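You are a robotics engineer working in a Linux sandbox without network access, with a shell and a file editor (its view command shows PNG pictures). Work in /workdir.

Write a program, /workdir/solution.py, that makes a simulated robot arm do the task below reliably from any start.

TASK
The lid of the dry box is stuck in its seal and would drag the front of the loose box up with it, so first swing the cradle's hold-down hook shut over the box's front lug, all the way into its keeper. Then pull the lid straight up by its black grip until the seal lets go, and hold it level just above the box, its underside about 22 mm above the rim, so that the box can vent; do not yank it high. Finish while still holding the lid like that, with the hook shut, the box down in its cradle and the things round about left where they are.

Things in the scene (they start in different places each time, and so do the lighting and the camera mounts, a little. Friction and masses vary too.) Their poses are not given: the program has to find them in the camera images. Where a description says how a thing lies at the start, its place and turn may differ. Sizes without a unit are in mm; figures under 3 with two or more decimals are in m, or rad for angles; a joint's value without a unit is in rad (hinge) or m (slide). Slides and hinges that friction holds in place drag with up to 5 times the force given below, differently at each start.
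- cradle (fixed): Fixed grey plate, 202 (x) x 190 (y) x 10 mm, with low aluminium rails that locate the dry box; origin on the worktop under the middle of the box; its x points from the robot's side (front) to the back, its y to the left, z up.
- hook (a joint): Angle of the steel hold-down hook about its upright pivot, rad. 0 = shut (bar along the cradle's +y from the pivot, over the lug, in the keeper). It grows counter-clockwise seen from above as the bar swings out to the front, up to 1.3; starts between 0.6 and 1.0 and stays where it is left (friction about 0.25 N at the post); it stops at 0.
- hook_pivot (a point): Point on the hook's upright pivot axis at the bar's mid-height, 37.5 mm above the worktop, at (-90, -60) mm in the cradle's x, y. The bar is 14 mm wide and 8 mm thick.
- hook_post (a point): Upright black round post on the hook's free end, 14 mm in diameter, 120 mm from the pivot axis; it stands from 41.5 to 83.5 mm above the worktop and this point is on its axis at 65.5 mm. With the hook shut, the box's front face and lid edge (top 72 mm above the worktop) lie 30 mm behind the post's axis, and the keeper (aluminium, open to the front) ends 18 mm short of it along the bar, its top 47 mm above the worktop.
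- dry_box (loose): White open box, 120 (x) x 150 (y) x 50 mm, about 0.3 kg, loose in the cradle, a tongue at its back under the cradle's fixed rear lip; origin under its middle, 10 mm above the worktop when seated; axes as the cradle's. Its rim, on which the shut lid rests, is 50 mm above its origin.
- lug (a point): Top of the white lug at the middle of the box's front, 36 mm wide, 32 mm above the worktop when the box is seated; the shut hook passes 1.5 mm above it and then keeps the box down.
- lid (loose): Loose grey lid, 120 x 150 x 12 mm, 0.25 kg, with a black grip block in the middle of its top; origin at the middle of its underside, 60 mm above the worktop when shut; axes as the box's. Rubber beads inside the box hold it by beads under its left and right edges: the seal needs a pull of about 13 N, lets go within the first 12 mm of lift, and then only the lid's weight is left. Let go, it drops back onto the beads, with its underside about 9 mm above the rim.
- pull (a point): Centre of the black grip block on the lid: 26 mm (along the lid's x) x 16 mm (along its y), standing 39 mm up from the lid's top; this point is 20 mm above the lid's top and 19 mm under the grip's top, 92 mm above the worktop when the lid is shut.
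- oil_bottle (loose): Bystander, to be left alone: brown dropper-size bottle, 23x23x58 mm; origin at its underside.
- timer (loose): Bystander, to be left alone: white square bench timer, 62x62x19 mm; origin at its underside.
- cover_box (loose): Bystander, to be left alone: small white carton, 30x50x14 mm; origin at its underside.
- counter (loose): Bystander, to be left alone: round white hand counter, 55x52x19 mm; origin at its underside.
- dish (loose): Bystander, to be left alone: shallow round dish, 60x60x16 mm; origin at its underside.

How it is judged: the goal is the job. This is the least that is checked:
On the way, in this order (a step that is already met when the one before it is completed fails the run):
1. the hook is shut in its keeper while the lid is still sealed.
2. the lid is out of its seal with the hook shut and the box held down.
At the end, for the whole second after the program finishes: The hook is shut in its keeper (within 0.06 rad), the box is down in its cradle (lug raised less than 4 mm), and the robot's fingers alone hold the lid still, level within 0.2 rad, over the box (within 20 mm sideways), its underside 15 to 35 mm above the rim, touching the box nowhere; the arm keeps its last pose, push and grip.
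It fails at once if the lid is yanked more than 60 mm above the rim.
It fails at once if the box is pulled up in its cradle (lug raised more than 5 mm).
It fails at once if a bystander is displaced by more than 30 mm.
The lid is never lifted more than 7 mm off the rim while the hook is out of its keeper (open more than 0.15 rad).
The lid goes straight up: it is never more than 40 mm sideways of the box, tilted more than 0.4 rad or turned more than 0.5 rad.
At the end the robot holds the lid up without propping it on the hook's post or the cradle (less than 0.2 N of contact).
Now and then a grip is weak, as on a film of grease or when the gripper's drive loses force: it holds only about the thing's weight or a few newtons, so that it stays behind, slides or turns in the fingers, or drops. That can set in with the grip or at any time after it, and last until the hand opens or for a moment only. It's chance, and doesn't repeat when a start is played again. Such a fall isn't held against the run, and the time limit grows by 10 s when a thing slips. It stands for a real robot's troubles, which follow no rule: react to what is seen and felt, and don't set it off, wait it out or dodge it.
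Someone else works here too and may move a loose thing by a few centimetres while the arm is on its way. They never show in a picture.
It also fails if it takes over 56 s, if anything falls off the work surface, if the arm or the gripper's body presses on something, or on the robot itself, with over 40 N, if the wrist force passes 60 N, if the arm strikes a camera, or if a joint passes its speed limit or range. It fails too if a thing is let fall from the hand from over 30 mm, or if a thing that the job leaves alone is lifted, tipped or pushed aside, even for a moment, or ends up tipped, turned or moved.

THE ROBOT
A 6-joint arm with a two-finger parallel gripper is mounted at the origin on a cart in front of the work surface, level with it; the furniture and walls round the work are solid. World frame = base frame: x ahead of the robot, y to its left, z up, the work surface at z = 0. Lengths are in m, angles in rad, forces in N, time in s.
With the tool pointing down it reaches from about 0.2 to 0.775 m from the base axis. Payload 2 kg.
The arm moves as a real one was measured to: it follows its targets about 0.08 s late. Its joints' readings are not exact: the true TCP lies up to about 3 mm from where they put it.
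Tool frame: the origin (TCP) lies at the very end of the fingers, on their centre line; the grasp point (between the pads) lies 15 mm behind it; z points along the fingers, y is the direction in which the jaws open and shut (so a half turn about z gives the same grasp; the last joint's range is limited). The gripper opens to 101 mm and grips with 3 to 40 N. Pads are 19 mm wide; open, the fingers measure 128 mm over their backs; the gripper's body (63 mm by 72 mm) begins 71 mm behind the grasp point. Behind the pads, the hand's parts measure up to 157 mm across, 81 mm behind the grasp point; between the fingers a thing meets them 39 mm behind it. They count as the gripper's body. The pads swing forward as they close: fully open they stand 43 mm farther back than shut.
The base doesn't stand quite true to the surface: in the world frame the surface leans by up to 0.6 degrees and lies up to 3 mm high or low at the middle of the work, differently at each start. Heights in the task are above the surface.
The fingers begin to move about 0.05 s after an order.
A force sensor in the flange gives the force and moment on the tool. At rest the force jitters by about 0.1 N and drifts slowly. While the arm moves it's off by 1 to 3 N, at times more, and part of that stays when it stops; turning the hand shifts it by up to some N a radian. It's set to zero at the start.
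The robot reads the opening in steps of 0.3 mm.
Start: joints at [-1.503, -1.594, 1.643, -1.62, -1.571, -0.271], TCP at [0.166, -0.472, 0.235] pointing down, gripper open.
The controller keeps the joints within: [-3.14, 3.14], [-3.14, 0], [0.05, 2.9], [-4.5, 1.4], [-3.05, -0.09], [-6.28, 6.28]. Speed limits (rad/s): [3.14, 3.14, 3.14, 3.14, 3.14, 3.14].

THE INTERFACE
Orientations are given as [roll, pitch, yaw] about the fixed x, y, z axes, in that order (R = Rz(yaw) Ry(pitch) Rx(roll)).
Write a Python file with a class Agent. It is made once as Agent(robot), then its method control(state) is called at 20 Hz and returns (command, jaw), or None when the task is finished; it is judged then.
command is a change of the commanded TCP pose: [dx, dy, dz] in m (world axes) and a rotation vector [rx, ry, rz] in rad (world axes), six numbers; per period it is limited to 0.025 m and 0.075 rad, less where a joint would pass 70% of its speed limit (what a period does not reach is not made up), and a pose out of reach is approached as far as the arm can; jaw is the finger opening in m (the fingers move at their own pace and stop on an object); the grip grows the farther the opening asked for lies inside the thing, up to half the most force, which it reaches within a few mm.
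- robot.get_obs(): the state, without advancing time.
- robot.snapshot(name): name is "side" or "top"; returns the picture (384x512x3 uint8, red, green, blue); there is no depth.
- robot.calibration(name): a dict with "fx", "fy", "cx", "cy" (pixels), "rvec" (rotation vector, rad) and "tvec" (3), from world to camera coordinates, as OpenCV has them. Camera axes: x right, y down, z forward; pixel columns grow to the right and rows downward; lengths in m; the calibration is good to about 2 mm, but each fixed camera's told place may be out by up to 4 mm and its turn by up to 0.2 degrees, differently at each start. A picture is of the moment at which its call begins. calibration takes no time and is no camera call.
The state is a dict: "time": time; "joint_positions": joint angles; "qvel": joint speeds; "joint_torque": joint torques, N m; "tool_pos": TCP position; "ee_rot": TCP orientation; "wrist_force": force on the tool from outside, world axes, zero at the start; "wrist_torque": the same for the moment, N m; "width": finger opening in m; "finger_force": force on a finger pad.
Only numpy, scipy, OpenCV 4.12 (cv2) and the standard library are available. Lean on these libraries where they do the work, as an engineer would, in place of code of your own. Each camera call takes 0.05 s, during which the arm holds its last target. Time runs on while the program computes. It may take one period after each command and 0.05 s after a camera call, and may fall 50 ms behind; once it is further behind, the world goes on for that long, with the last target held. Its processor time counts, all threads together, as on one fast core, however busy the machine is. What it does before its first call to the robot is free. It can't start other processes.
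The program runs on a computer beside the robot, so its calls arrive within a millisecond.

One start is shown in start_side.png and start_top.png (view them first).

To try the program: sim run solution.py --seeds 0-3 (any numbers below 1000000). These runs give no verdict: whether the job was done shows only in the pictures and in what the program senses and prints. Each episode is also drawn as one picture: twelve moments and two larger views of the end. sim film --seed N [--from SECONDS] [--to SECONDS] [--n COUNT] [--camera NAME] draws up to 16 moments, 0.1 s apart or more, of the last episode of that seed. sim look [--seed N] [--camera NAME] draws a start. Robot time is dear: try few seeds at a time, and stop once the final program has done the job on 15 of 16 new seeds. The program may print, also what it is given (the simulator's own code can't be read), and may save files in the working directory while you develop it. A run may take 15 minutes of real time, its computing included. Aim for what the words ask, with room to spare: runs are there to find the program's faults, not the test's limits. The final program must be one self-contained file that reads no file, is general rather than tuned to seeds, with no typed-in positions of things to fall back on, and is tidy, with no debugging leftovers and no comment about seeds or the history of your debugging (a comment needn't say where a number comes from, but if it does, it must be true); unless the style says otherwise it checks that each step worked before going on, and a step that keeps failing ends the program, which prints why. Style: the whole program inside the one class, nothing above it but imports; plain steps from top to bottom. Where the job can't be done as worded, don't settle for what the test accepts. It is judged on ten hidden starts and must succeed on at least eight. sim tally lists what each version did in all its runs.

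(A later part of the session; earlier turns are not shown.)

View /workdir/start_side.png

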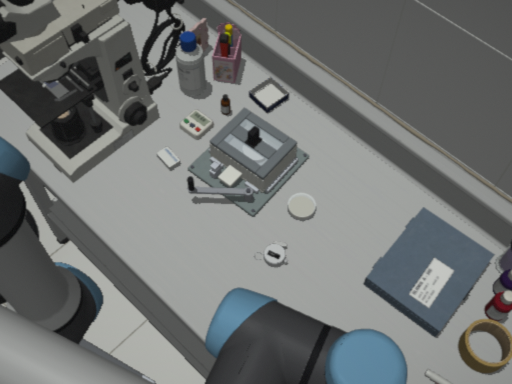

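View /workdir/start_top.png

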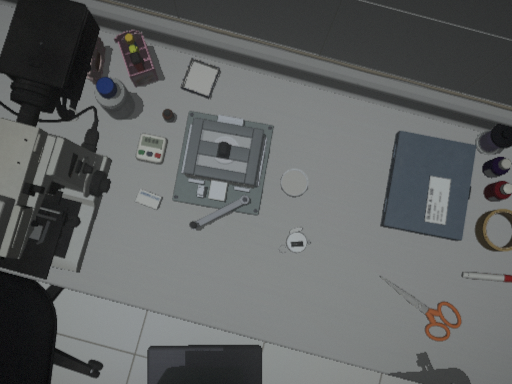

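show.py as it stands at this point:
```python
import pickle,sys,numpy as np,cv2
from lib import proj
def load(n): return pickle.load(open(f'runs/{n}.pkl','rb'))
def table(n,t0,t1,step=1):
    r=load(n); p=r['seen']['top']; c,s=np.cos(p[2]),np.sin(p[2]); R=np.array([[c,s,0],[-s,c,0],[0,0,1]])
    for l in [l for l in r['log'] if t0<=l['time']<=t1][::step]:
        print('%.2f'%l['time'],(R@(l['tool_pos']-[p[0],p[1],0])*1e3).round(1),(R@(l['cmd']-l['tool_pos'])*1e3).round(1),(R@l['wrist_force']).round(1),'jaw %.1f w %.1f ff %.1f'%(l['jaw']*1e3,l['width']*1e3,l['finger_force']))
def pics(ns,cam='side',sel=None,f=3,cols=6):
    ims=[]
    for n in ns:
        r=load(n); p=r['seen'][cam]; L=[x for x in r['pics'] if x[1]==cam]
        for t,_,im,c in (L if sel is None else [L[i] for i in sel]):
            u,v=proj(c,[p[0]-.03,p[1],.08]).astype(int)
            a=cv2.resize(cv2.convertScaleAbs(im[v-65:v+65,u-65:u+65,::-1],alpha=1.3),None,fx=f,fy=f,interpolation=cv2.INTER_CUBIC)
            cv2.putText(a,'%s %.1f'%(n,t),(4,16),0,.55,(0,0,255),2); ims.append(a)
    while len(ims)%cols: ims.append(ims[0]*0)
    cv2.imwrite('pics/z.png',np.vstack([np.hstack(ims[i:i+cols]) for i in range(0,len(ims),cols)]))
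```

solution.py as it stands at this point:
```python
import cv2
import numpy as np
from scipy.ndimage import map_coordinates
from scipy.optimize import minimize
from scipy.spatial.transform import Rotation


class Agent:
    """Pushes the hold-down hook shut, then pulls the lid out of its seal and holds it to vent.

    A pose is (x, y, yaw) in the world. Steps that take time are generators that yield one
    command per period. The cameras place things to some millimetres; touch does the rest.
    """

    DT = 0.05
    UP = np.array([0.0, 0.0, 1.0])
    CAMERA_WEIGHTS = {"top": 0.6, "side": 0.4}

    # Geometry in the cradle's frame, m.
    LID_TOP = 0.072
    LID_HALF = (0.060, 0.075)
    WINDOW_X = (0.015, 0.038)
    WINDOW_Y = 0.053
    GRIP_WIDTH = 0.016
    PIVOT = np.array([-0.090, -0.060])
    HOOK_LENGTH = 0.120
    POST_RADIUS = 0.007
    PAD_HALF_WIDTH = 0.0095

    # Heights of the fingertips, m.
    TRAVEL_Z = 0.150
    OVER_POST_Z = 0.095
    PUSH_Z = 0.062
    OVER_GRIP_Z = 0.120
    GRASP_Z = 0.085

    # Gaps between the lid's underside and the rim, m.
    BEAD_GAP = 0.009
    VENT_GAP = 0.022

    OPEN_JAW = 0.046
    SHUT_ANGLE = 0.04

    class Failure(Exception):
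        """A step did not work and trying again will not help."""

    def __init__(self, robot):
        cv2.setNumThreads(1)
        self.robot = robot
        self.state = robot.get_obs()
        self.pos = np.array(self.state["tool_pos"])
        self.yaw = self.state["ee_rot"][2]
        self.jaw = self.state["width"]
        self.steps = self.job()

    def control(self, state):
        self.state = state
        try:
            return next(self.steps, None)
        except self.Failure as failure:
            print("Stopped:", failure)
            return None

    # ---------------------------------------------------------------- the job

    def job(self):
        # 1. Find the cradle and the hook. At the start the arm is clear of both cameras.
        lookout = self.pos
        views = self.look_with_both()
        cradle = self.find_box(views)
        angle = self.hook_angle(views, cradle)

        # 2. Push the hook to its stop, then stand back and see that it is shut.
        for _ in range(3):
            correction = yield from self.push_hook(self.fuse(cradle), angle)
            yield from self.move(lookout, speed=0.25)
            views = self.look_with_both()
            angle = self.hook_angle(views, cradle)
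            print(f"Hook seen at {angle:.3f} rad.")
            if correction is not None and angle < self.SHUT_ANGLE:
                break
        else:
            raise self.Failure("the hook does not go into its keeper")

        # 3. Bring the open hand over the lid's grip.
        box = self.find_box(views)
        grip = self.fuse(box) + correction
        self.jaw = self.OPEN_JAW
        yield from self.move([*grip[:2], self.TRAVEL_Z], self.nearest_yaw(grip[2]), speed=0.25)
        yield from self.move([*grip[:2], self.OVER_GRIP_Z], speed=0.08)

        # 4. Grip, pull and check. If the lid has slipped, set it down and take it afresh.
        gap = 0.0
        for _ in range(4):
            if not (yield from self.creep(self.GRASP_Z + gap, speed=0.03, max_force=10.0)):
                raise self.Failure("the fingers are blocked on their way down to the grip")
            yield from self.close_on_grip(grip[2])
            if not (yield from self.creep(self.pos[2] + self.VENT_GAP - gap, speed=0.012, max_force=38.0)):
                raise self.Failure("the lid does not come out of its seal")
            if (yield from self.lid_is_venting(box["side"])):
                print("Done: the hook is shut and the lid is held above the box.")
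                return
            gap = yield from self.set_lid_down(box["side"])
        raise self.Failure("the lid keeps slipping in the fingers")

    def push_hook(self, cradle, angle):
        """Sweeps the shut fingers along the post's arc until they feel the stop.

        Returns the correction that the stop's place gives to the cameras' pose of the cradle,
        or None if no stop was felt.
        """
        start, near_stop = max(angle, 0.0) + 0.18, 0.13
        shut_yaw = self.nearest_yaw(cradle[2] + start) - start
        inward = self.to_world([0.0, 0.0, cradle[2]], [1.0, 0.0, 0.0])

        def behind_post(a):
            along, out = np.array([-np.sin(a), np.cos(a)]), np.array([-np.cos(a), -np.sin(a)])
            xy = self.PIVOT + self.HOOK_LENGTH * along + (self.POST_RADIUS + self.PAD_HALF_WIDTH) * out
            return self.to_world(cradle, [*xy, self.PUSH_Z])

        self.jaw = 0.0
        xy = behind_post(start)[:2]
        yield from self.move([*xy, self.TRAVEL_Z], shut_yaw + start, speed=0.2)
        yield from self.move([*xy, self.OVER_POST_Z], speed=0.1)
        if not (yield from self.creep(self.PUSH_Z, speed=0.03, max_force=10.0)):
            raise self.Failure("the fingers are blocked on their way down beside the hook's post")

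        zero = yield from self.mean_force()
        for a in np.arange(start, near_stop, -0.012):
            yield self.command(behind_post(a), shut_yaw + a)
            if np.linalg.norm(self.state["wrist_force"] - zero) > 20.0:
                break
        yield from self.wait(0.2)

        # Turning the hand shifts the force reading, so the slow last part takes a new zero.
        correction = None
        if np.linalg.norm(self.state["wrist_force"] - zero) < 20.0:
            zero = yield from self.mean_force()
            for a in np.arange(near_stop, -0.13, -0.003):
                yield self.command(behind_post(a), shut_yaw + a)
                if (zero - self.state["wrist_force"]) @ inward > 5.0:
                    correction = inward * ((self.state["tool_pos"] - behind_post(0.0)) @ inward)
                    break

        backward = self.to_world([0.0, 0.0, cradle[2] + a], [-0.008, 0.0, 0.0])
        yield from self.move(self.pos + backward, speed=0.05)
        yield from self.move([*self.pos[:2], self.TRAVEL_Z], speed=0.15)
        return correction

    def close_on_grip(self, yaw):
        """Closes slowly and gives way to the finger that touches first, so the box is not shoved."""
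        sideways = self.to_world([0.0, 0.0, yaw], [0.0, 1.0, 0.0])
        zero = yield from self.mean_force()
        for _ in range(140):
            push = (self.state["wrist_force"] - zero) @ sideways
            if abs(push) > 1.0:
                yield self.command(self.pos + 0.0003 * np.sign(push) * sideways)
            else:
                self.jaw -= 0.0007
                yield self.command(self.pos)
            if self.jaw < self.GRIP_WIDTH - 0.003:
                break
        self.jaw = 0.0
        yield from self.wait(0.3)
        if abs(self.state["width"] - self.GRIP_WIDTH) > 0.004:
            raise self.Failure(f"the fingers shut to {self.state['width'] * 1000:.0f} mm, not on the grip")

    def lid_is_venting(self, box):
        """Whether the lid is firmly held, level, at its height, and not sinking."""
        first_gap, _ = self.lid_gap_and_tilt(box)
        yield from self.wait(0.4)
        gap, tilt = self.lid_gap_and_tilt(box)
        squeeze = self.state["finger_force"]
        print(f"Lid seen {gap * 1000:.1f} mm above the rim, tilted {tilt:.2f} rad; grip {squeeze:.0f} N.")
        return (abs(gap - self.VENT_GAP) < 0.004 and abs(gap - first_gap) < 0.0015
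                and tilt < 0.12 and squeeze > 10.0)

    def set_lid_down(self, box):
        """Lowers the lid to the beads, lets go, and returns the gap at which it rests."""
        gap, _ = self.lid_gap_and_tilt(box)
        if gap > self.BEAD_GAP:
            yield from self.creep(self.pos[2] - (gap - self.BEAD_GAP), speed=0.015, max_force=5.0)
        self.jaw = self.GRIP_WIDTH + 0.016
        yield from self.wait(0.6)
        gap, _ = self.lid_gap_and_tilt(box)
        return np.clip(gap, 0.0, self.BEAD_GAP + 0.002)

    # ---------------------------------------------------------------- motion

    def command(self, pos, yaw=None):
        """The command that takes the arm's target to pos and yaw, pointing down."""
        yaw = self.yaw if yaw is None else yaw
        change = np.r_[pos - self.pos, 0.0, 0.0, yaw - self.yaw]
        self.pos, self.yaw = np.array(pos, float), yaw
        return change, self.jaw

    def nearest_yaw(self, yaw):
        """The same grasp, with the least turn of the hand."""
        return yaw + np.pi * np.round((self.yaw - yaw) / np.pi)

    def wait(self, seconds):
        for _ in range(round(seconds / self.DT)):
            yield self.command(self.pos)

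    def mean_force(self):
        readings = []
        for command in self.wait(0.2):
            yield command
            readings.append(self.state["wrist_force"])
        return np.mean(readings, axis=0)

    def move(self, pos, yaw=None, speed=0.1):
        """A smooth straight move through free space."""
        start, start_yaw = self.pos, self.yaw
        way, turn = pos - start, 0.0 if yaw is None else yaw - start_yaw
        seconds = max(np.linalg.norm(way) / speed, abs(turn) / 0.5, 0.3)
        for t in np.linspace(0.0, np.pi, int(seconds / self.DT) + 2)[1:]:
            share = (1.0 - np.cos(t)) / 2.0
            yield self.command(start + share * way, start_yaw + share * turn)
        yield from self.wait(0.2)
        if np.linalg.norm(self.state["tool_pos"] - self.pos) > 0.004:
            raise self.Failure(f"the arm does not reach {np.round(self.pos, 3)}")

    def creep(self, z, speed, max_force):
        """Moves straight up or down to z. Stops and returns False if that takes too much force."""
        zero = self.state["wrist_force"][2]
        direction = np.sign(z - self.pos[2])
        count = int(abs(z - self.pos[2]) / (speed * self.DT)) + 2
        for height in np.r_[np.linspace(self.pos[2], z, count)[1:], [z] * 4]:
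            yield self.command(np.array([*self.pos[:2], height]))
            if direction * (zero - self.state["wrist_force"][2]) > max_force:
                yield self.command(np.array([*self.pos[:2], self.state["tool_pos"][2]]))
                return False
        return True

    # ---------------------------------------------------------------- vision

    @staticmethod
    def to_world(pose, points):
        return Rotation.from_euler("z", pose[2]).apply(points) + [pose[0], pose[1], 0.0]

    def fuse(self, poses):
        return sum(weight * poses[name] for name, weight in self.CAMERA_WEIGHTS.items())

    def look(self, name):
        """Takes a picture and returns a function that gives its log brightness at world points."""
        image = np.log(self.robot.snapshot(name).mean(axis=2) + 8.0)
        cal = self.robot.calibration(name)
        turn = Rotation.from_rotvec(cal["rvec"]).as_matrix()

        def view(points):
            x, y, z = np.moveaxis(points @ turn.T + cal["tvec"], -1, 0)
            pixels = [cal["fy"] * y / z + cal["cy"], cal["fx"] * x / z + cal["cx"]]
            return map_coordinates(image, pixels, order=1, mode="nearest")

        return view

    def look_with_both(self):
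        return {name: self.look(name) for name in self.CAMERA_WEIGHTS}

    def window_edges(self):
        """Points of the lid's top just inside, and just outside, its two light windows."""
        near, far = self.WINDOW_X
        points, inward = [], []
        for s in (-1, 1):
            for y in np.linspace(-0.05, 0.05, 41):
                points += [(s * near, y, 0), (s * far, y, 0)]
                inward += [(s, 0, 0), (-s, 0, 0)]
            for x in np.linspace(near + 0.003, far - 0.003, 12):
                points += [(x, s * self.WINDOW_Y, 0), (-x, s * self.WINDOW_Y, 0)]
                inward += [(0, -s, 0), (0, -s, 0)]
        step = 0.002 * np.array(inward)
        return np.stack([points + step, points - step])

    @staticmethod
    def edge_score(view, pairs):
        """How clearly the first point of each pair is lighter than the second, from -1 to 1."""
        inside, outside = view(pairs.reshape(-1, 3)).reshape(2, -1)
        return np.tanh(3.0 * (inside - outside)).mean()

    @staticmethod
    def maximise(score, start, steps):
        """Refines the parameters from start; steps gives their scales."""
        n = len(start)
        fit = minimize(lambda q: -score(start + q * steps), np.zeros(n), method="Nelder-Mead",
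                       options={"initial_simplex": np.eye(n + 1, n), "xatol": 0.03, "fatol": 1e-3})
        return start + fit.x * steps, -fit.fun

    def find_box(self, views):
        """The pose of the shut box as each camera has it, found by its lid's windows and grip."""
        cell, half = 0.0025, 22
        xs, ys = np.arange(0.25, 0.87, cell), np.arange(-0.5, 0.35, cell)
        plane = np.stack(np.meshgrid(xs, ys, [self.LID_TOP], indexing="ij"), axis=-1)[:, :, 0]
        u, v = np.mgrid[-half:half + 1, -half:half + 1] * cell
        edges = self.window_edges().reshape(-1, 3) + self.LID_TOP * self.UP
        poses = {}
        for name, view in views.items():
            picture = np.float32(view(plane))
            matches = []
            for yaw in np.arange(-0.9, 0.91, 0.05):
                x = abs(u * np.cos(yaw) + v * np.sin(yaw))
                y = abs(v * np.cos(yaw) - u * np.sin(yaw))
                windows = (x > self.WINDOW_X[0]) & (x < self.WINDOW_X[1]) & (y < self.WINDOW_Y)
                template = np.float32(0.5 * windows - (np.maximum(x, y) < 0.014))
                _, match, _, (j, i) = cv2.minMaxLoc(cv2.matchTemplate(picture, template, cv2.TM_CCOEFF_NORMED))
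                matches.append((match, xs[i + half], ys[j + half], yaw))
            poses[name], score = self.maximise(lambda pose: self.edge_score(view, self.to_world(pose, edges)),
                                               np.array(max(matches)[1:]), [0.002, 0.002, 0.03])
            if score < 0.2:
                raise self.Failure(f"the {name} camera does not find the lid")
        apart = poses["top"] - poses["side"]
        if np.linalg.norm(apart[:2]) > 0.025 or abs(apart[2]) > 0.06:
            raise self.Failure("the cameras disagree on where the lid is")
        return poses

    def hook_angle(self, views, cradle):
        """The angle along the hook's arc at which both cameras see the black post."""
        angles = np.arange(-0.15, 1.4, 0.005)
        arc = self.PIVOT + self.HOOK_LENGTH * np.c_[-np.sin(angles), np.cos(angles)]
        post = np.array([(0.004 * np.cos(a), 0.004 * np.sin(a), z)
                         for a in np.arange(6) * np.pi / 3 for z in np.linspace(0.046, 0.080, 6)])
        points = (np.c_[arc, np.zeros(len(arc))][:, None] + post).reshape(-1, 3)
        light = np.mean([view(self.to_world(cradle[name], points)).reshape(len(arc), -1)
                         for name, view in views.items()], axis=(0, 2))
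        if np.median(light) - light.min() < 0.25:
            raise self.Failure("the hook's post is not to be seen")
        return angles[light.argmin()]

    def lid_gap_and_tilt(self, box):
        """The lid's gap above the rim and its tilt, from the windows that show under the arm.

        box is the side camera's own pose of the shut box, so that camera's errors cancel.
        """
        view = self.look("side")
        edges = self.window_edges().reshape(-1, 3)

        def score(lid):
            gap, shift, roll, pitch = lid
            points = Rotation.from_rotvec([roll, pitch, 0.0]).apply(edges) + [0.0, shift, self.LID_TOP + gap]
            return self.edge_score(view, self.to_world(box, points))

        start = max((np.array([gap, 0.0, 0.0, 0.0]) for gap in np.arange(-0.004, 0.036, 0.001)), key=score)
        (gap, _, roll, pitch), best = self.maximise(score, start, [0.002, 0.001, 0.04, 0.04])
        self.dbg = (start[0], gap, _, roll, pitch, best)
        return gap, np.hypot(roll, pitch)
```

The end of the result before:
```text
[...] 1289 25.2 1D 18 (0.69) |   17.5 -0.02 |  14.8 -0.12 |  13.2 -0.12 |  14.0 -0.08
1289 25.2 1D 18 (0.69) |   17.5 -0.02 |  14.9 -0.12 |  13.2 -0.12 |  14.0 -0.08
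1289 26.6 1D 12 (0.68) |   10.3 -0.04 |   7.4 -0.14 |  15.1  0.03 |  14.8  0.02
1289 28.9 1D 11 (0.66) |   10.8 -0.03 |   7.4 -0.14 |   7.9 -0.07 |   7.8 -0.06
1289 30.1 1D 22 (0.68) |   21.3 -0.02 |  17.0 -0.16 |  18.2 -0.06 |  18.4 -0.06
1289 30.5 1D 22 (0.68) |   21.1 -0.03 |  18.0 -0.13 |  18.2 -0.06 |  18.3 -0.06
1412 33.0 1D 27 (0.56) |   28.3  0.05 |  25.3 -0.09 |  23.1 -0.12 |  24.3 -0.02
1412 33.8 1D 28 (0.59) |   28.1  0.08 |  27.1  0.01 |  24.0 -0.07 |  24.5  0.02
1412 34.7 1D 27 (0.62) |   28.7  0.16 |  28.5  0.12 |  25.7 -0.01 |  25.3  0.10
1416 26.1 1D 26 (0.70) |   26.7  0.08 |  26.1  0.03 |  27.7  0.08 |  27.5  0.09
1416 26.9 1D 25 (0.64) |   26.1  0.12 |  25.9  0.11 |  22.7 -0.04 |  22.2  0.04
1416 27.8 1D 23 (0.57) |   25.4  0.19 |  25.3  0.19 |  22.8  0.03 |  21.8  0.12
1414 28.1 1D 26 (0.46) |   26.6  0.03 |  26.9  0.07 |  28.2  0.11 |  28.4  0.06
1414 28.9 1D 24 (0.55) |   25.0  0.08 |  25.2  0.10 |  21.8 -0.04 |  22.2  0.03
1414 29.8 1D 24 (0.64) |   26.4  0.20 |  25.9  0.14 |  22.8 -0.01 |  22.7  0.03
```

```bash
cd /workdir; python3 - <<'E'
s=open('solution.py').read()
s=s.replace("    LID_HALF = (0.060, 0.075)\n","")
s=s.replace("    PAD_HALF_WIDTH = 0.0095\n","\n    # The hand, m.\n    PAD_HALF_WIDTH = 0.0095\n    PAD_MIDDLE_OVER_LID = 0.025\n    OPEN_JAW = 0.046\n    RELEASE_JAW = 0.032\n")
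s=s.replace("    BEAD_GAP = 0.009\n","    SET_DOWN_GAP = 0.011\n")
s=s.replace("    OPEN_JAW = 0.046\n    SHUT_ANGLE = 0.04\n","    GAP_TOLERANCE = 0.003\n\n    # Angles that pass the checks, rad.\n    SHUT_ANGLE = 0.04\n    LEVEL_ANGLE = 0.14\n").replace("VENT_GAP = 0.022\n\n","VENT_GAP = 0.022\n")
a=s.index("        gap = 0.0\n        for _ in range(4)"); b=s.index("    def push_hook")
s=s[:a]+'''        gap = 0.0
        for attempt in range(5):
            if attempt > 0:
                gap = yield from self.set_lid_down(box["side"])
            if not (yield from self.creep(self.GRASP_Z + gap, speed=0.03, max_force=10.0)):
                raise self.Failure("the fingers are blocked on their way down to the grip")
            yield from self.close_on_grip(grip[2])
            yield from self.pull_lid(box["side"], gap)
            if (yield from self.lid_is_venting(box["side"])):
                print("Done: the hook is shut and the lid is held above the box.")
                return
        raise self.Failure("the lid does not stay level at its height in the fingers")

'''+s[b:]
a=s.index("    def lid_is_venting"); b=s.index("    # ---------------------------------------------------------------- motion")
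s=s[:a]+'''    def pull_lid(self, box, gap):
        """Pulls the lid up from gap to its venting height and makes up for a little give in the grip."""
        if not (yield from self.creep(self.pos[2] + self.VENT_GAP - gap, speed=0.012, max_force=35.0)):
            raise self.Failure("the lid does not come out of its seal")
        shortfall = self.VENT_GAP - self.lid_gap_and_tilt(box)[0]
        if abs(shortfall) < self.GAP_TOLERANCE:
            yield from self.move(self.pos + shortfall * self.UP)

    def lid_is_venting(self, box):
        """Whether the lid is firmly held, level, at its height, and not sinking."""
        first_gap, _ = self.lid_gap_and_tilt(box)
        yield from self.wait(0.4)
        gap, tilt = self.lid_gap_and_tilt(box)
        squeeze = self.state["finger_force"]
        print(f"Lid seen {gap * 1000:.1f} mm above the rim, tilted {tilt:.2f} rad; grip {squeeze:.0f} N.")
        return (abs(gap - self.VENT_GAP) < self.GAP_TOLERANCE and first_gap - gap < 0.001
                and tilt < self.LEVEL_ANGLE and squeeze > 10.0)

    def set_lid_down(self, box):
        """Lowers the lid to the beads, lets go, and returns the gap at which it rests."""
        gap, _ = self.lid_gap_and_tilt(box)
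        if gap > self.SET_DOWN_GAP:
            yield from self.creep(self.pos[2] - (gap - self.SET_DOWN_GAP), speed=0.015, max_force=5.0)
        self.jaw = self.RELEASE_JAW
        yield from self.wait(0.6)
        gap, _ = self.lid_gap_and_tilt(box)
        return np.clip(gap, 0.0, self.SET_DOWN_GAP)

'''+s[b:]
a=s.index("    def lid_gap_and_tilt")
s=s[:a]+'''    def lid_gap_and_tilt(self, box):
        """The lid's gap above the rim and its tilt about the jaws' axis, seen under the arm.

        box is the side camera's own pose of the shut box, so that camera's errors cancel.
        The arm hides most of the rear window, so the gap is read from the front one alone.
        """
        view = self.look("side")
        both = self.window_edges()
        front = both[:, both[0, :, 0] < 0.0]
        pads = self.PAD_MIDDLE_OVER_LID * self.UP

        def score(edges, gap, shift=0.0, tilt=0.0):
            points = Rotation.from_euler("y", tilt).apply(edges.reshape(-1, 3) - pads) + pads
            return self.edge_score(view, self.to_world(box, points + [0.0, shift, self.LID_TOP + gap]))

        best, gap = max((score(front, gap), gap) for gap in np.arange(-0.004, 0.036, 0.0004))
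        if best < 0.15:
            raise self.Failure("the side camera has lost sight of the lid")
        (_, _, tilt), _ = self.maximise(lambda lid: score(both, *lid), np.array([gap, 0.0, 0.0]),
                                        [0.002, 0.001, 0.05])
        return gap, abs(tilt)
'''
open('solution.py','w').write(s)
E
cat solution.py wrap.txt > dev.py; sim run dev.py --seeds 20-27 | grep -v drawn
```

```text
seed 20: ran (27.47 s, 0.32 s of it while the program computed)
  peaks (forces smoothed over 0.04 s; joint_speed as a share of its limit): {'wrist_N': 20.12, 'joint_speed': 0.43}
  printed:
    cradle [ 0.637 -0.087  0.017] angle 0.70 corr [-0.8 -0.  -0. ]
    Hook seen at -0.005 rad.
    centred [-0.   1.5  0. ]
       t 23.0 [0.     0.0054]
       t 25.1 [0.0212 0.0159]
       t 25.6 [0.0216 0.0137]
       t 26.1 [0.0216 0.0032]
    Lid seen 21.6 mm above the rim, tilted 0.00 rad; grip 22 N.
    Done: the hook is shut and the lid is held above the box.
    runs/1528.pkl
seed 21: ran (28.16 s, 0.36 s of it while the program computed)
  peaks (forces smoothed over 0.04 s; joint_speed as a share of its limit): {'wrist_N': 18.89, 'joint_speed': 0.45}
  printed:
    cradle [ 0.65  -0.162 -0.245] angle 0.88 corr [ 1.7 -0.4  0. ]
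    Hook seen at -0.005 rad.
    centred [-0.4 -1.5  0. ]
       t 23.7 [0.0012 0.1719]
       t 25.8 [0.0224 0.0181]
       t 26.4 [0.022  0.0249]
       t 26.8 [0.022  0.0199]
    Lid seen 22.0 mm above the rim, tilted 0.02 rad; grip 22 N.
    Done: the hook is shut and the lid is held above the box.
    runs/1529.pkl
seed 22: ran (26.19 s, 0.34 s of it while the program computed)
  peaks (forces smoothed over 0.04 s; joint_speed as a share of its limit): {'wrist_N': 22.6, 'joint_speed': 0.46}
  printed:
    cradle [ 0.58  -0.147  0.091] angle 0.64 corr [2.  0.2 0. ]
    Hook seen at -0.010 rad.
    centred [-0.   0.3  0. ]
       t 21.7 [-0.0008  0.059 ]
       t 23.8 [0.0208 0.0183]
       t 24.4 [0.0224 0.0201]
       t 24.8 [0.022  0.0072]
    Lid seen 22.0 mm above the rim, tilted 0.01 rad; grip 23 N.
    Done: the hook is shut and the lid is held above the box.
    runs/1530.pkl
seed 23: ran (27.07 s, 0.28 s of it while the program computed)
  peaks (forces smoothed over 0.04 s; joint_speed as a share of its limit): {'wrist_N': 18.8, 'joint_speed': 0.45}
  printed:
    cradle [ 0.61  -0.17  -0.231] angle 0.85 corr [-0.7  0.2 -0. ]
    Hook seen at -0.005 rad.
    centred [0.1 0.3 0. ]
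       t 22.6 [-0.0004  0.0862]
       t 24.7 [0.0212 0.0001]
       t 25.3 [0.0224 0.0047]
       t 25.7 [0.0224 0.0045]
    Lid seen 22.4 mm above the rim, tilted 0.00 rad; grip 22 N.
    Done: the hook is shut and the lid is held above the box.
    runs/1532.pkl
seed 24: ran (26.92 s, 0.33 s of it while the program computed)
  peaks (forces smoothed over 0.04 s; joint_speed as a share of its limit): {'wrist_N': 18.24, 'joint_speed': 0.46}
  printed:
    cradle [ 0.615 -0.176  0.002] angle 0.74 corr [1.7 0.  0. ]
    Hook seen at 0.000 rad.
    centred [ 0.  -1.5  0. ]
       t 22.4 [0.0012 0.0037]
       t 24.5 [0.0216 0.1342]
       t 25.1 [0.0216 0.101 ]
       t 25.5 [0.0216 0.0517]
    Lid seen 21.6 mm above the rim, tilted 0.05 rad; grip 22 N.
    Done: the hook is shut and the lid is held above the box.
    runs/1560.pkl
seed 25: ran (28.29 s, 0.54 s of it while the program computed)
  peaks (forces smoothed over 0.04 s; joint_speed as a share of its limit): {'wrist_N': 15.63, 'joint_speed': 0.43}
  printed:
    cradle [ 0.618 -0.103 -0.078] angle 0.87 corr [ 2.1 -0.2  0. ]
    Hook seen at -0.010 rad.
    centred [-0.  -0.6  0. ]
       t 23.8 [0.0004 0.0318]
       t 25.9 [0.0216 0.0094]
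       t 26.4 [0.022 0.009]
       t 26.9 [0.022  0.0094]
    Lid seen 22.0 mm above the rim, tilted 0.01 rad; grip 21 N.
    Done: the hook is shut and the lid is held above the box.
    runs/1568.pkl
seed 26: ran (27.75 s, 0.55 s of it while the program computed)
  peaks (forces smoothed over 0.04 s; joint_speed as a share of its limit): {'wrist_N': 19.81, 'joint_speed': 0.42}
  printed:
    cradle [ 0.688 -0.158  0.128] angle 0.63 corr [3.7 0.5 0. ]
    Hook seen at -0.005 rad.
    centred [ 0.2 -1.8  0. ]
       t 23.3 [0.     0.0642]
       t 25.4 [0.0212 0.0116]
       t 25.9 [0.022  0.0075]
       t 26.4 [0.022  0.0115]
    Lid seen 22.0 mm above the rim, tilted 0.01 rad; grip 22 N.
    Done: the hook is shut and the lid is held above the box.
    runs/1571.pkl
seed 27: ran (27.78 s, 0.33 s of it while the program computed)
  peaks (forces smoothed over 0.04 s; joint_speed as a share of its limit): {'wrist_N': 22.69, 'joint_speed': 0.42}
  printed:
    cradle [ 0.625 -0.127 -0.108] angle 0.96 corr [-1.4  0.1 -0. ]
    Hook seen at 0.005 rad.
    centred [-0.  -0.3  0. ]
       t 23.3 [0.0004 0.0077]
       t 25.4 [0.0212 0.0044]
       t 25.9 [0.022 0.008]
       t 26.4 [0.0216 0.0048]
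    Lid seen 21.6 mm above the rim, tilted 0.00 rad; grip 23 N.
    Done: the hook is shut and the lid is held above the box.
    runs/1574.pkl
8 run
```

```bash
cd /workdir; sed -i 's/for attempt in range(5)/for attempt in range(4)/' solution.py
cat solution.py wrap.txt > dev3.py; cat >> dev3.py <<'E'
    npull=0; npush=0
    def push_hook(s,c,a):
        s.npush+=1
        if s.npush==1:
            s.mode=int(c[0]*1e3)%2
            c=c+s.to_world([0,0,c[2]],[-.03,0,0])*s.mode*0
            if s.mode:
                s.POST_RADIUS=.030
        r=yield from super().push_hook(c,a); s.POST_RADIUS=.007; return r
    def pull_lid(s,b,g):
        s.npull+=1
        if s.npull==1: s.jaw=.0158
        yield from super().pull_lid(b,g)
        if s.npull==2:
            s.jaw=.018; yield from s.wait(.3); s.jaw=0; yield from s.wait(.1)
E
sim run dev3.py --seeds 20,22,26 
```

```text
seed 20: ran (46.48 s, 0.28 s of it while the program computed)
  peaks (forces smoothed over 0.04 s; joint_speed as a share of its limit): {'wrist_N': 19.91, 'joint_speed': 0.43}
  printed:
    Hook seen at -0.005 rad.
    centred [-0.   1.8  0. ]
       t 22.9 [0.     0.0044]
       t 25.0 [-0.0008  0.0101]
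       t 25.0 [-0.0008  0.0076]
       t 25.5 [-0.0008  0.0111]
    Lid seen -0.8 mm above the rim, tilted 0.01 rad; grip 2 N.
       t 25.5 [-0.0008  0.0144]
       t 26.2 [-0.0012  0.0005]
    centred [-0.   0.3  0. ]
       t 29.1 [-0.0004  0.0284]
       t 31.2 [-0.0012  0.0119]
       t 31.7 [-0.0008  0.0074]
       t 32.1 [-0.0008  0.0025]
    Lid seen -0.8 mm above the rim, tilted 0.00 rad; grip 15 N.
       t 32.1 [-0.0008  0.0081]
       t 32.8 [-0.0008  0.0023]
    centred [0. 0. 0.]
       t 35.7 [-0.0004  0.0237]
       t 37.8 [-0.0008  0.0117]
       t 37.8 [-0.0008  0.0124]
       t 38.3 [-0.0012  0.0164]
    Lid seen -1.2 mm above the rim, tilted 0.02 rad; grip 18 N.
       t 38.3 [-0.0012  0.0188]
       t 39.0 [-0.0008  0.    ]
    centred [-0.   0.3  0. ]
       t 42.0 [-0.0004  0.0246]
       t 44.1 [0.0208 0.0149]
       t 44.6 [0.0216 0.0254]
       t 45.1 [0.0216 0.0223]
    Lid seen 21.6 mm above the rim, tilted 0.02 rad; grip 22 N.
    Done: the hook is shut and the lid is held above the box.
    runs/1667.pkl
seed 22: ran (38.51 s, 0.31 s of it while the program computed)
  peaks (forces smoothed over 0.04 s; joint_speed as a share of its limit): {'wrist_N': 22.15, 'joint_speed': 0.46}
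  printed:
    Hook seen at -0.010 rad.
    centred [0. 0. 0.]
       t 21.7 [-0.0008  0.0367]
       t 23.8 [0.     0.0067]
       t 23.8 [0.     0.0092]
       t 24.3 [0.     0.0085]
    Lid seen 0.0 mm above the rim, tilted 0.01 rad; grip 1 N.
       t 24.3 [0.    0.007]
       t 25.0 [-0.0004  0.0033]
    centred [-0.   0.3  0. ]
       t 27.9 [-0.0008  0.0565]
       t 30.0 [0.0204 0.0225]
       t 31.0 [0.0096 0.0553]
       t 31.4 [0.0096 0.0382]
    Lid seen 9.6 mm above the rim, tilted 0.04 rad; grip 19 N.
       t 31.4 [0.0096 0.0561]
       t 32.1 [0.0096 0.0471]
    centred [0. 0. 0.]
       t 34.8 [0.0088 0.0638]
       t 36.1 [0.0204 0.0295]
       t 36.6 [0.022  0.0364]
       t 37.1 [0.022 0.035]
    Lid seen 22.0 mm above the rim, tilted 0.04 rad; grip 17 N.
    Done: the hook is shut and the lid is held above the box.
    runs/1669.pkl
seed 26: ran (44.55 s, 0.25 s of it while the program computed)
  peaks (forces smoothed over 0.04 s; joint_speed as a share of its limit): {'wrist_N': 19.8, 'joint_speed': 0.42}
  printed:
    Hook seen at -0.005 rad.
    centred [ 0.2 -1.8  0. ]
       t 22.9 [0.     0.1027]
       t 25.1 [0.0008 0.0309]
       t 25.1 [0.0008 0.0287]
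       t 25.6 [0.0008 0.0263]
    Lid seen 0.8 mm above the rim, tilted 0.03 rad; grip 1 N.
       t 25.6 [0.0008 0.031 ]
       t 26.2 [0.0004 0.0176]
    centred [0. 0. 0.]
       t 29.1 [-0.0004  0.1189]
       t 31.2 [0.0204 0.0086]
       t 32.1 [0.01   0.0058]
       t 32.6 [0.01   0.0072]
    Lid seen 10.0 mm above the rim, tilted 0.01 rad; grip 19 N.
       t 32.6 [0.01   0.0055]
       t 33.3 [0.0104 0.0128]
    centred [ 0.  -0.3  0. ]
       t 36.0 [0.0096 0.0699]
       t 37.2 [0.0104 0.0078]
       t 37.2 [0.0104 0.0015]
       t 37.7 [0.0104 0.0006]
    Lid seen 10.4 mm above the rim, tilted 0.00 rad; grip 8 N.
       t 37.7 [0.0104 0.0008]
       t 38.4 [0.0104 0.0011]
    centred [0. 0. 0.]
       t 41.0 [0.0096 0.0694]
       t 42.2 [0.0204 0.0073]
       t 42.8 [0.022  0.0063]
       t 43.2 [0.022  0.0046]
    Lid seen 22.0 mm above the rim, tilted 0.00 rad; grip 17 N.
    Done: the hook is shut and the lid is held above the box.
    runs/1673.pkl
seed 20 drawn, picture: /workdir/pics/film_36_20.png
seed 22 drawn, picture: /workdir/pics/film_36_22.png
seed 26 drawn, picture: /workdir/pics/film_36_26.png
3 run
```

```bash
cd /workdir; python3 -c "
from show import *
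table(1667,28.6,31.2,3);print();table(1667,32,38,4);print();table(1667,41.5,44,3);print();table(1673,35.3,38,3)"
```

```text
28.63 [ 0.2  2.3 85.1] [-0.   0.2 -0.1] [ 5.2 -3.4  1.3] jaw 14.5 w 15.9 ff 9.1
28.78 [ 0.2  2.3 85.1] [-0.   0.2 -0.1] [ 5.  -5.   1.6] jaw 12.4 w 15.6 ff 17.3
28.93 [ 0.2  2.3 85.1] [-0.   0.2 -0.1] [ 5.3 -4.9  1.5] jaw 0.0 w 15.6 ff 17.3
29.08 [ 0.2  2.3 85.1] [-0.   0.2 -0.1] [ 5.2 -4.8  1.6] jaw 0.0 w 15.6 ff 17.3
29.28 [ 0.1  2.4 85.4] [0.1 0.1 1.4] [ 5.5 -4.9 -1.1] jaw 0.0 w 15.6 ff 17.1
29.43 [ 0.   2.4 86.9] [0.1 0.1 1.6] [ 5.2 -4.9 -1.4] jaw 0.0 w 15.6 ff 15.9
29.58 [ 0.   2.4 88.7] [0.1 0.1 1.6] [ 5.6 -5.1 -1.6] jaw 0.0 w 15.3 ff 15.8
29.73 [ 0.1  2.4 90.5] [0.1 0.1 1.6] [ 5.6 -5.2 -1.3] jaw 0.0 w 15.3 ff 15.8
29.88 [ 0.1  2.5 92.3] [0.1 0.1 1.6] [ 5.3 -5.1 -1.3] jaw 0.0 w 15.3 ff 15.8
30.03 [ 0.1  2.5 94.1] [0.1 0.  1.6] [ 5.  -4.4 -1.6] jaw 0.0 w 15.3 ff 15.8
30.18 [ 0.1  2.5 95.9] [0.1 0.  1.6] [ 4.9 -5.1 -1.7] jaw 0.0 w 15.3 ff 15.9
30.33 [ 0.1  2.5 97.6] [ 0.1 -0.   1.6] [ 5.3 -4.6 -1.8] jaw 0.0 w 15.3 ff 15.9
30.48 [ 0.1  2.5 99.4] [ 0.1 -0.   1.6] [ 5.5 -5.  -2.1] jaw 0.0 w 15.3 ff 15.9
30.63 [1.000e-01 2.500e+00 1.012e+02] [ 0.1 -0.   1.6] [ 4.8 -4.5 -1.7] jaw 0.0 w 15.1 ff 15.9
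30.78 [1.00e-01 2.50e+00 1.03e+02] [ 0.1 -0.   1.6] [ 5.  -4.8 -1.8] jaw 0.0 w 15.1 ff 15.9
30.93 [1.000e-01 2.500e+00 1.048e+02] [ 0.1 -0.   1.6] [ 5.1 -5.2 -2.1] jaw 0.0 w 15.1 ff 15.9
31.08 [1.000e-01 2.500e+00 1.065e+02] [ 0.1 -0.   0.5] [ 5.2 -4.6 -1.9] jaw 0.0 w 15.1 ff 15.9

32.03 [  0.2   2.5 107.2] [-0.1  0.  -0.2] [ 5.2 -4.9  0.9] jaw 0.0 w 15.1 ff 15.6
32.33 [  0.2   2.5 107. ] [-0.  0. -0.] [ 5.5 -4.7 -0.8] jaw 32.0 w 19.9 ff 0.0
32.53 [1.00e-01 2.50e+00 1.07e+02] [-0. -0. -0.] [ 5.5 -4.8 -0.7] jaw 32.0 w 32.1 ff 0.0
32.73 [1.00e-01 2.50e+00 1.07e+02] [-0. -0. -0.] [ 5.2 -4.6 -0.9] jaw 32.0 w 32.1 ff 0.0
32.98 [  0.2   2.5 106.2] [-0.1  0.  -3.6] [ 5.3 -4.5 -1.7] jaw 32.0 w 32.1 ff 0.0
33.18 [1.000e-01 2.500e+00 1.004e+02] [-0.  -0.  -3.7] [ 5.5 -4.3  0.8] jaw 32.0 w 32.1 ff 0.0
33.38 [ 0.1  2.5 94.5] [-0.  -0.  -3.7] [ 5.4 -5.   0.5] jaw 32.0 w 32.1 ff 0.0
33.58 [ 0.1  2.5 88.7] [-0.   0.  -3.7] [ 5.6 -5.2  0.3] jaw 32.0 w 32.1 ff 0.0
33.78 [ 0.1  2.5 85. ] [ 0.1 -0.   0. ] [ 5.3 -5.5  0.6] jaw 32.0 w 32.1 ff 0.0
33.98 [ 0.1  2.5 85. ] [-0. -0.  0.] [ 5.3 -5.3  0.4] jaw 32.0 w 32.1 ff 0.0
34.18 [ 0.1  2.5 85. ] [ 0. -0.  0.] [ 5.5 -5.5  0.3] jaw 29.2 w 30.7 ff 0.0
34.38 [ 0.1  2.5 85. ] [ 0. -0.  0.] [ 5.5 -5.5  0.4] jaw 26.4 w 27.8 ff 0.0
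34.58 [ 0.1  2.5 85. ] [ 0. -0.  0.] [ 5.4 -5.5  0.6] jaw 23.6 w 25.0 ff 0.0
34.78 [ 0.1  2.5 85. ] [ 0. -0.  0.] [ 5.6 -5.3  0.2] jaw 20.8 w 22.2 ff 0.0
34.98 [ 0.1  2.5 85. ] [ 0. -0.  0.] [ 5.4 -5.4  0.4] jaw 18.0 w 19.3 ff 0.0
35.18 [ 0.1  2.5 85. ] [ 0. -0.  0.] [ 5.5 -5.4  0.2] jaw 15.2 w 16.8 ff 0.0
35.38 [ 0.2  2.5 85.1] [-0.1  0.  -0.1] [ 5.  -4.8  1.8] jaw 12.4 w 15.6 ff 17.6
35.58 [ 0.2  2.5 85.1] [-0.1  0.  -0.1] [ 5.1 -4.6  1.8] jaw 0.0 w 15.6 ff 17.5
35.83 [ 0.2  2.5 85.2] [-0.  0.  1.] [ 5.7 -4.8  0.5] jaw 0.0 w 15.6 ff 17.4
36.03 [-0.   2.5 86.8] [0.2 0.  1.7] [ 5.2 -5.  -2.8] jaw 0.0 w 15.3 ff 17.5
36.23 [-0.   2.5 89.2] [0.2 0.  1.7] [ 5.9 -5.1 -2.9] jaw 0.0 w 15.3 ff 17.5
36.43 [-0.   2.5 91.6] [0.2 0.  1.7] [ 5.3 -5.3 -3.1] jaw 0.0 w 15.3 ff 17.5
36.63 [-0.   2.5 94. ] [0.2 0.  1.7] [ 5.5 -5.4 -3. ] jaw 0.0 w 15.3 ff 17.5
36.83 [-0.   2.5 96.3] [0.2 0.  1.7] [ 5.5 -5.1 -2.7] jaw 0.0 w 15.3 ff 17.5
37.03 [-0.   2.5 98.7] [0.2 0.  1.7] [ 5.4 -4.8 -2.8] jaw 0.0 w 15.1 ff 17.5
37.23 [ -0.    2.5 101.1] [0.2 0.  1.7] [ 5.  -5.3 -3.4] jaw 0.0 w 15.1 ff 17.5
37.43 [ -0.    2.5 103.5] [ 0.2 -0.   1.7] [ 5.4 -5.  -2.7] jaw 0.0 w 15.1 ff 17.5
37.63 [ -0.    2.5 105.8] [ 0.2 -0.   1.2] [ 5.5 -4.8 -3. ] jaw 0.0 w 14.8 ff 17.5
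37.83 [  0.    2.6 106.8] [ 0.1 -0.   0.2] [ 5.5 -4.4 -2.9] jaw 0.0 w 14.8 ff 17.6

41.53 [ 0.2  2.5 85.1] [-0.1  0.3 -0.1] [ 5.  -3.4  1.6] jaw 13.8 w 15.6 ff 16.2
41.68 [ 0.2  2.6 85.1] [-0.1  0.2 -0.1] [ 5.1 -5.2  1.2] jaw 0.0 w 15.6 ff 17.5
41.83 [ 0.2  2.6 85.1] [-0.1  0.2 -0.1] [ 5.3 -5.2  1.4] jaw 0.0 w 15.6 ff 17.5
41.98 [ 0.2  2.6 85.1] [-0.1  0.2  0.5] [ 5.2 -5.3  1.4] jaw 0.0 w 15.6 ff 17.5
42.18 [-0.1  2.8 85.6] [0.3 0.  1.8] [ 5.1 -5.5 -4.2] jaw 0.0 w 15.6 ff 17.7
42.33 [-0.3  2.9 87. ] [ 0.4 -0.1  2.1] [ 5.5 -4.7 -6.6] jaw 0.0 w 15.3 ff 18.0
42.48 [-0.7  3.2 87.7] [ 0.9 -0.4  3.2] [  9.2  -5.  -20.2] jaw 0.0 w 15.3 ff 19.5
42.63 [-0.8  3.1 89.5] [ 0.9 -0.3  3.2] [  5.7  -5.  -14.3] jaw 0.0 w 15.3 ff 20.3
42.78 [-0.6  3.1 91.8] [ 0.8 -0.3  2.8] [ 5.2 -4.2 -9.9] jaw 0.0 w 15.3 ff 21.0
42.93 [-0.4  3.  93.9] [ 0.5 -0.2  2.4] [ 5.5 -4.7 -7.4] jaw 0.0 w 15.3 ff 21.4
43.08 [-0.1  2.8 96.3] [ 0.2 -0.   1.8] [ 5.1 -5.3 -2.5] jaw 0.0 w 15.3 ff 22.0
43.23 [-0.   2.8 98.1] [ 0.2 -0.   1.8] [ 5.3 -5.  -3.3] jaw 0.0 w 15.3 ff 22.0
43.38 [-0.   2.9 99.9] [ 0.2 -0.1  1.8] [ 4.9 -4.7 -2.7] jaw 0.0 w 15.3 ff 22.0
43.53 [ -0.    2.9 101.7] [ 0.2 -0.1  1.8] [ 5.4 -4.7 -2.8] jaw 0.0 w 15.3 ff 22.0
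43.68 [ -0.    2.9 103.5] [ 0.2 -0.1  1.8] [ 5.5 -4.8 -2.8] jaw 0.0 w 15.3 ff 22.0
43.83 [ -0.    2.9 105.2] [ 0.2 -0.1  1.8] [ 5.7 -5.1 -2.9] jaw 0.0 w 15.3 ff 22.0
43.98 [  0.    2.8 106.7] [ 0.1 -0.   0.3] [ 5.4 -4.5 -2.5] jaw 0.0 w 15.3 ff 22.0

35.30 [ 3.  -3.6 95.4] [-0.  -0.3 -0. ] [-0.5 -1.4  0.1] jaw 16.6 w 17.3 ff 0.4
35.45 [ 3.1 -3.9 95.5] [-0.   0.  -0.1] [-1.  -0.7  1. ] jaw 14.5 w 16.5 ff 8.1
35.60 [ 3.1 -3.9 95.6] [-0.   0.  -0.2] [-1.1 -0.4  2.2] jaw 12.4 w 15.9 ff 17.5
35.75 [ 3.1 -3.9 95.5] [-0.   0.  -0.1] [-0.6 -0.4  1.3] jaw 0.0 w 16.5 ff 9.3
35.90 [ 3.1 -3.9 95.5] [-0.   0.  -0.1] [-0.7 -0.5  1.3] jaw 0.0 w 16.5 ff 9.3
36.10 [ 3.  -3.8 95.7] [ 0.  -0.   1.4] [-0.6 -0.6 -0.3] jaw 0.0 w 16.5 ff 9.0
36.25 [ 3.  -3.8 97.3] [ 0.  -0.   1.5] [-0.2 -0.8 -0.6] jaw 0.0 w 16.2 ff 8.1
36.40 [ 3.  -3.8 99.1] [ 0.  -0.   1.5] [-0.2 -0.5 -1.3] jaw 0.0 w 16.2 ff 8.1
36.55 [  3.   -3.8 100.8] [ 0.  -0.   1.5] [-0.3 -0.4 -0.8] jaw 0.0 w 16.2 ff 8.1
36.70 [  3.   -3.8 102.6] [0.  0.  1.5] [-0.9 -0.2 -0.8] jaw 0.0 w 16.2 ff 8.1
36.85 [  3.   -3.9 104.3] [0.  0.  1.5] [-0.2 -0.3 -0.3] jaw 0.0 w 15.9 ff 8.1
37.00 [  3.   -3.9 106.1] [0.  0.  0.9] [-0.8 -0.4 -0.7] jaw 0.0 w 15.9 ff 8.1
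37.15 [  3.1  -3.9 107. ] [-0.   0.1  0. ] [-0.2 -0.3 -0.9] jaw 0.0 w 15.9 ff 8.1
37.40 [  3.   -3.9 107. ] [-0.  0.  0.] [-0.  -0.3 -1. ] jaw 0.0 w 15.9 ff 8.1
37.55 [  3.   -3.9 107. ] [-0.  0.  0.] [ 0.  -0.4 -1. ] jaw 0.0 w 15.9 ff 8.1
37.70 [  3.   -3.9 107. ] [-0.  0.  0.] [-0.3 -0.5 -1. ] jaw 32.0 w 15.9 ff 8.1
37.95 [  3.   -3.8 107. ] [0. 0. 0.] [-0.6 -0.1 -0.7] jaw 32.0 w 27.3 ff 0.0
```

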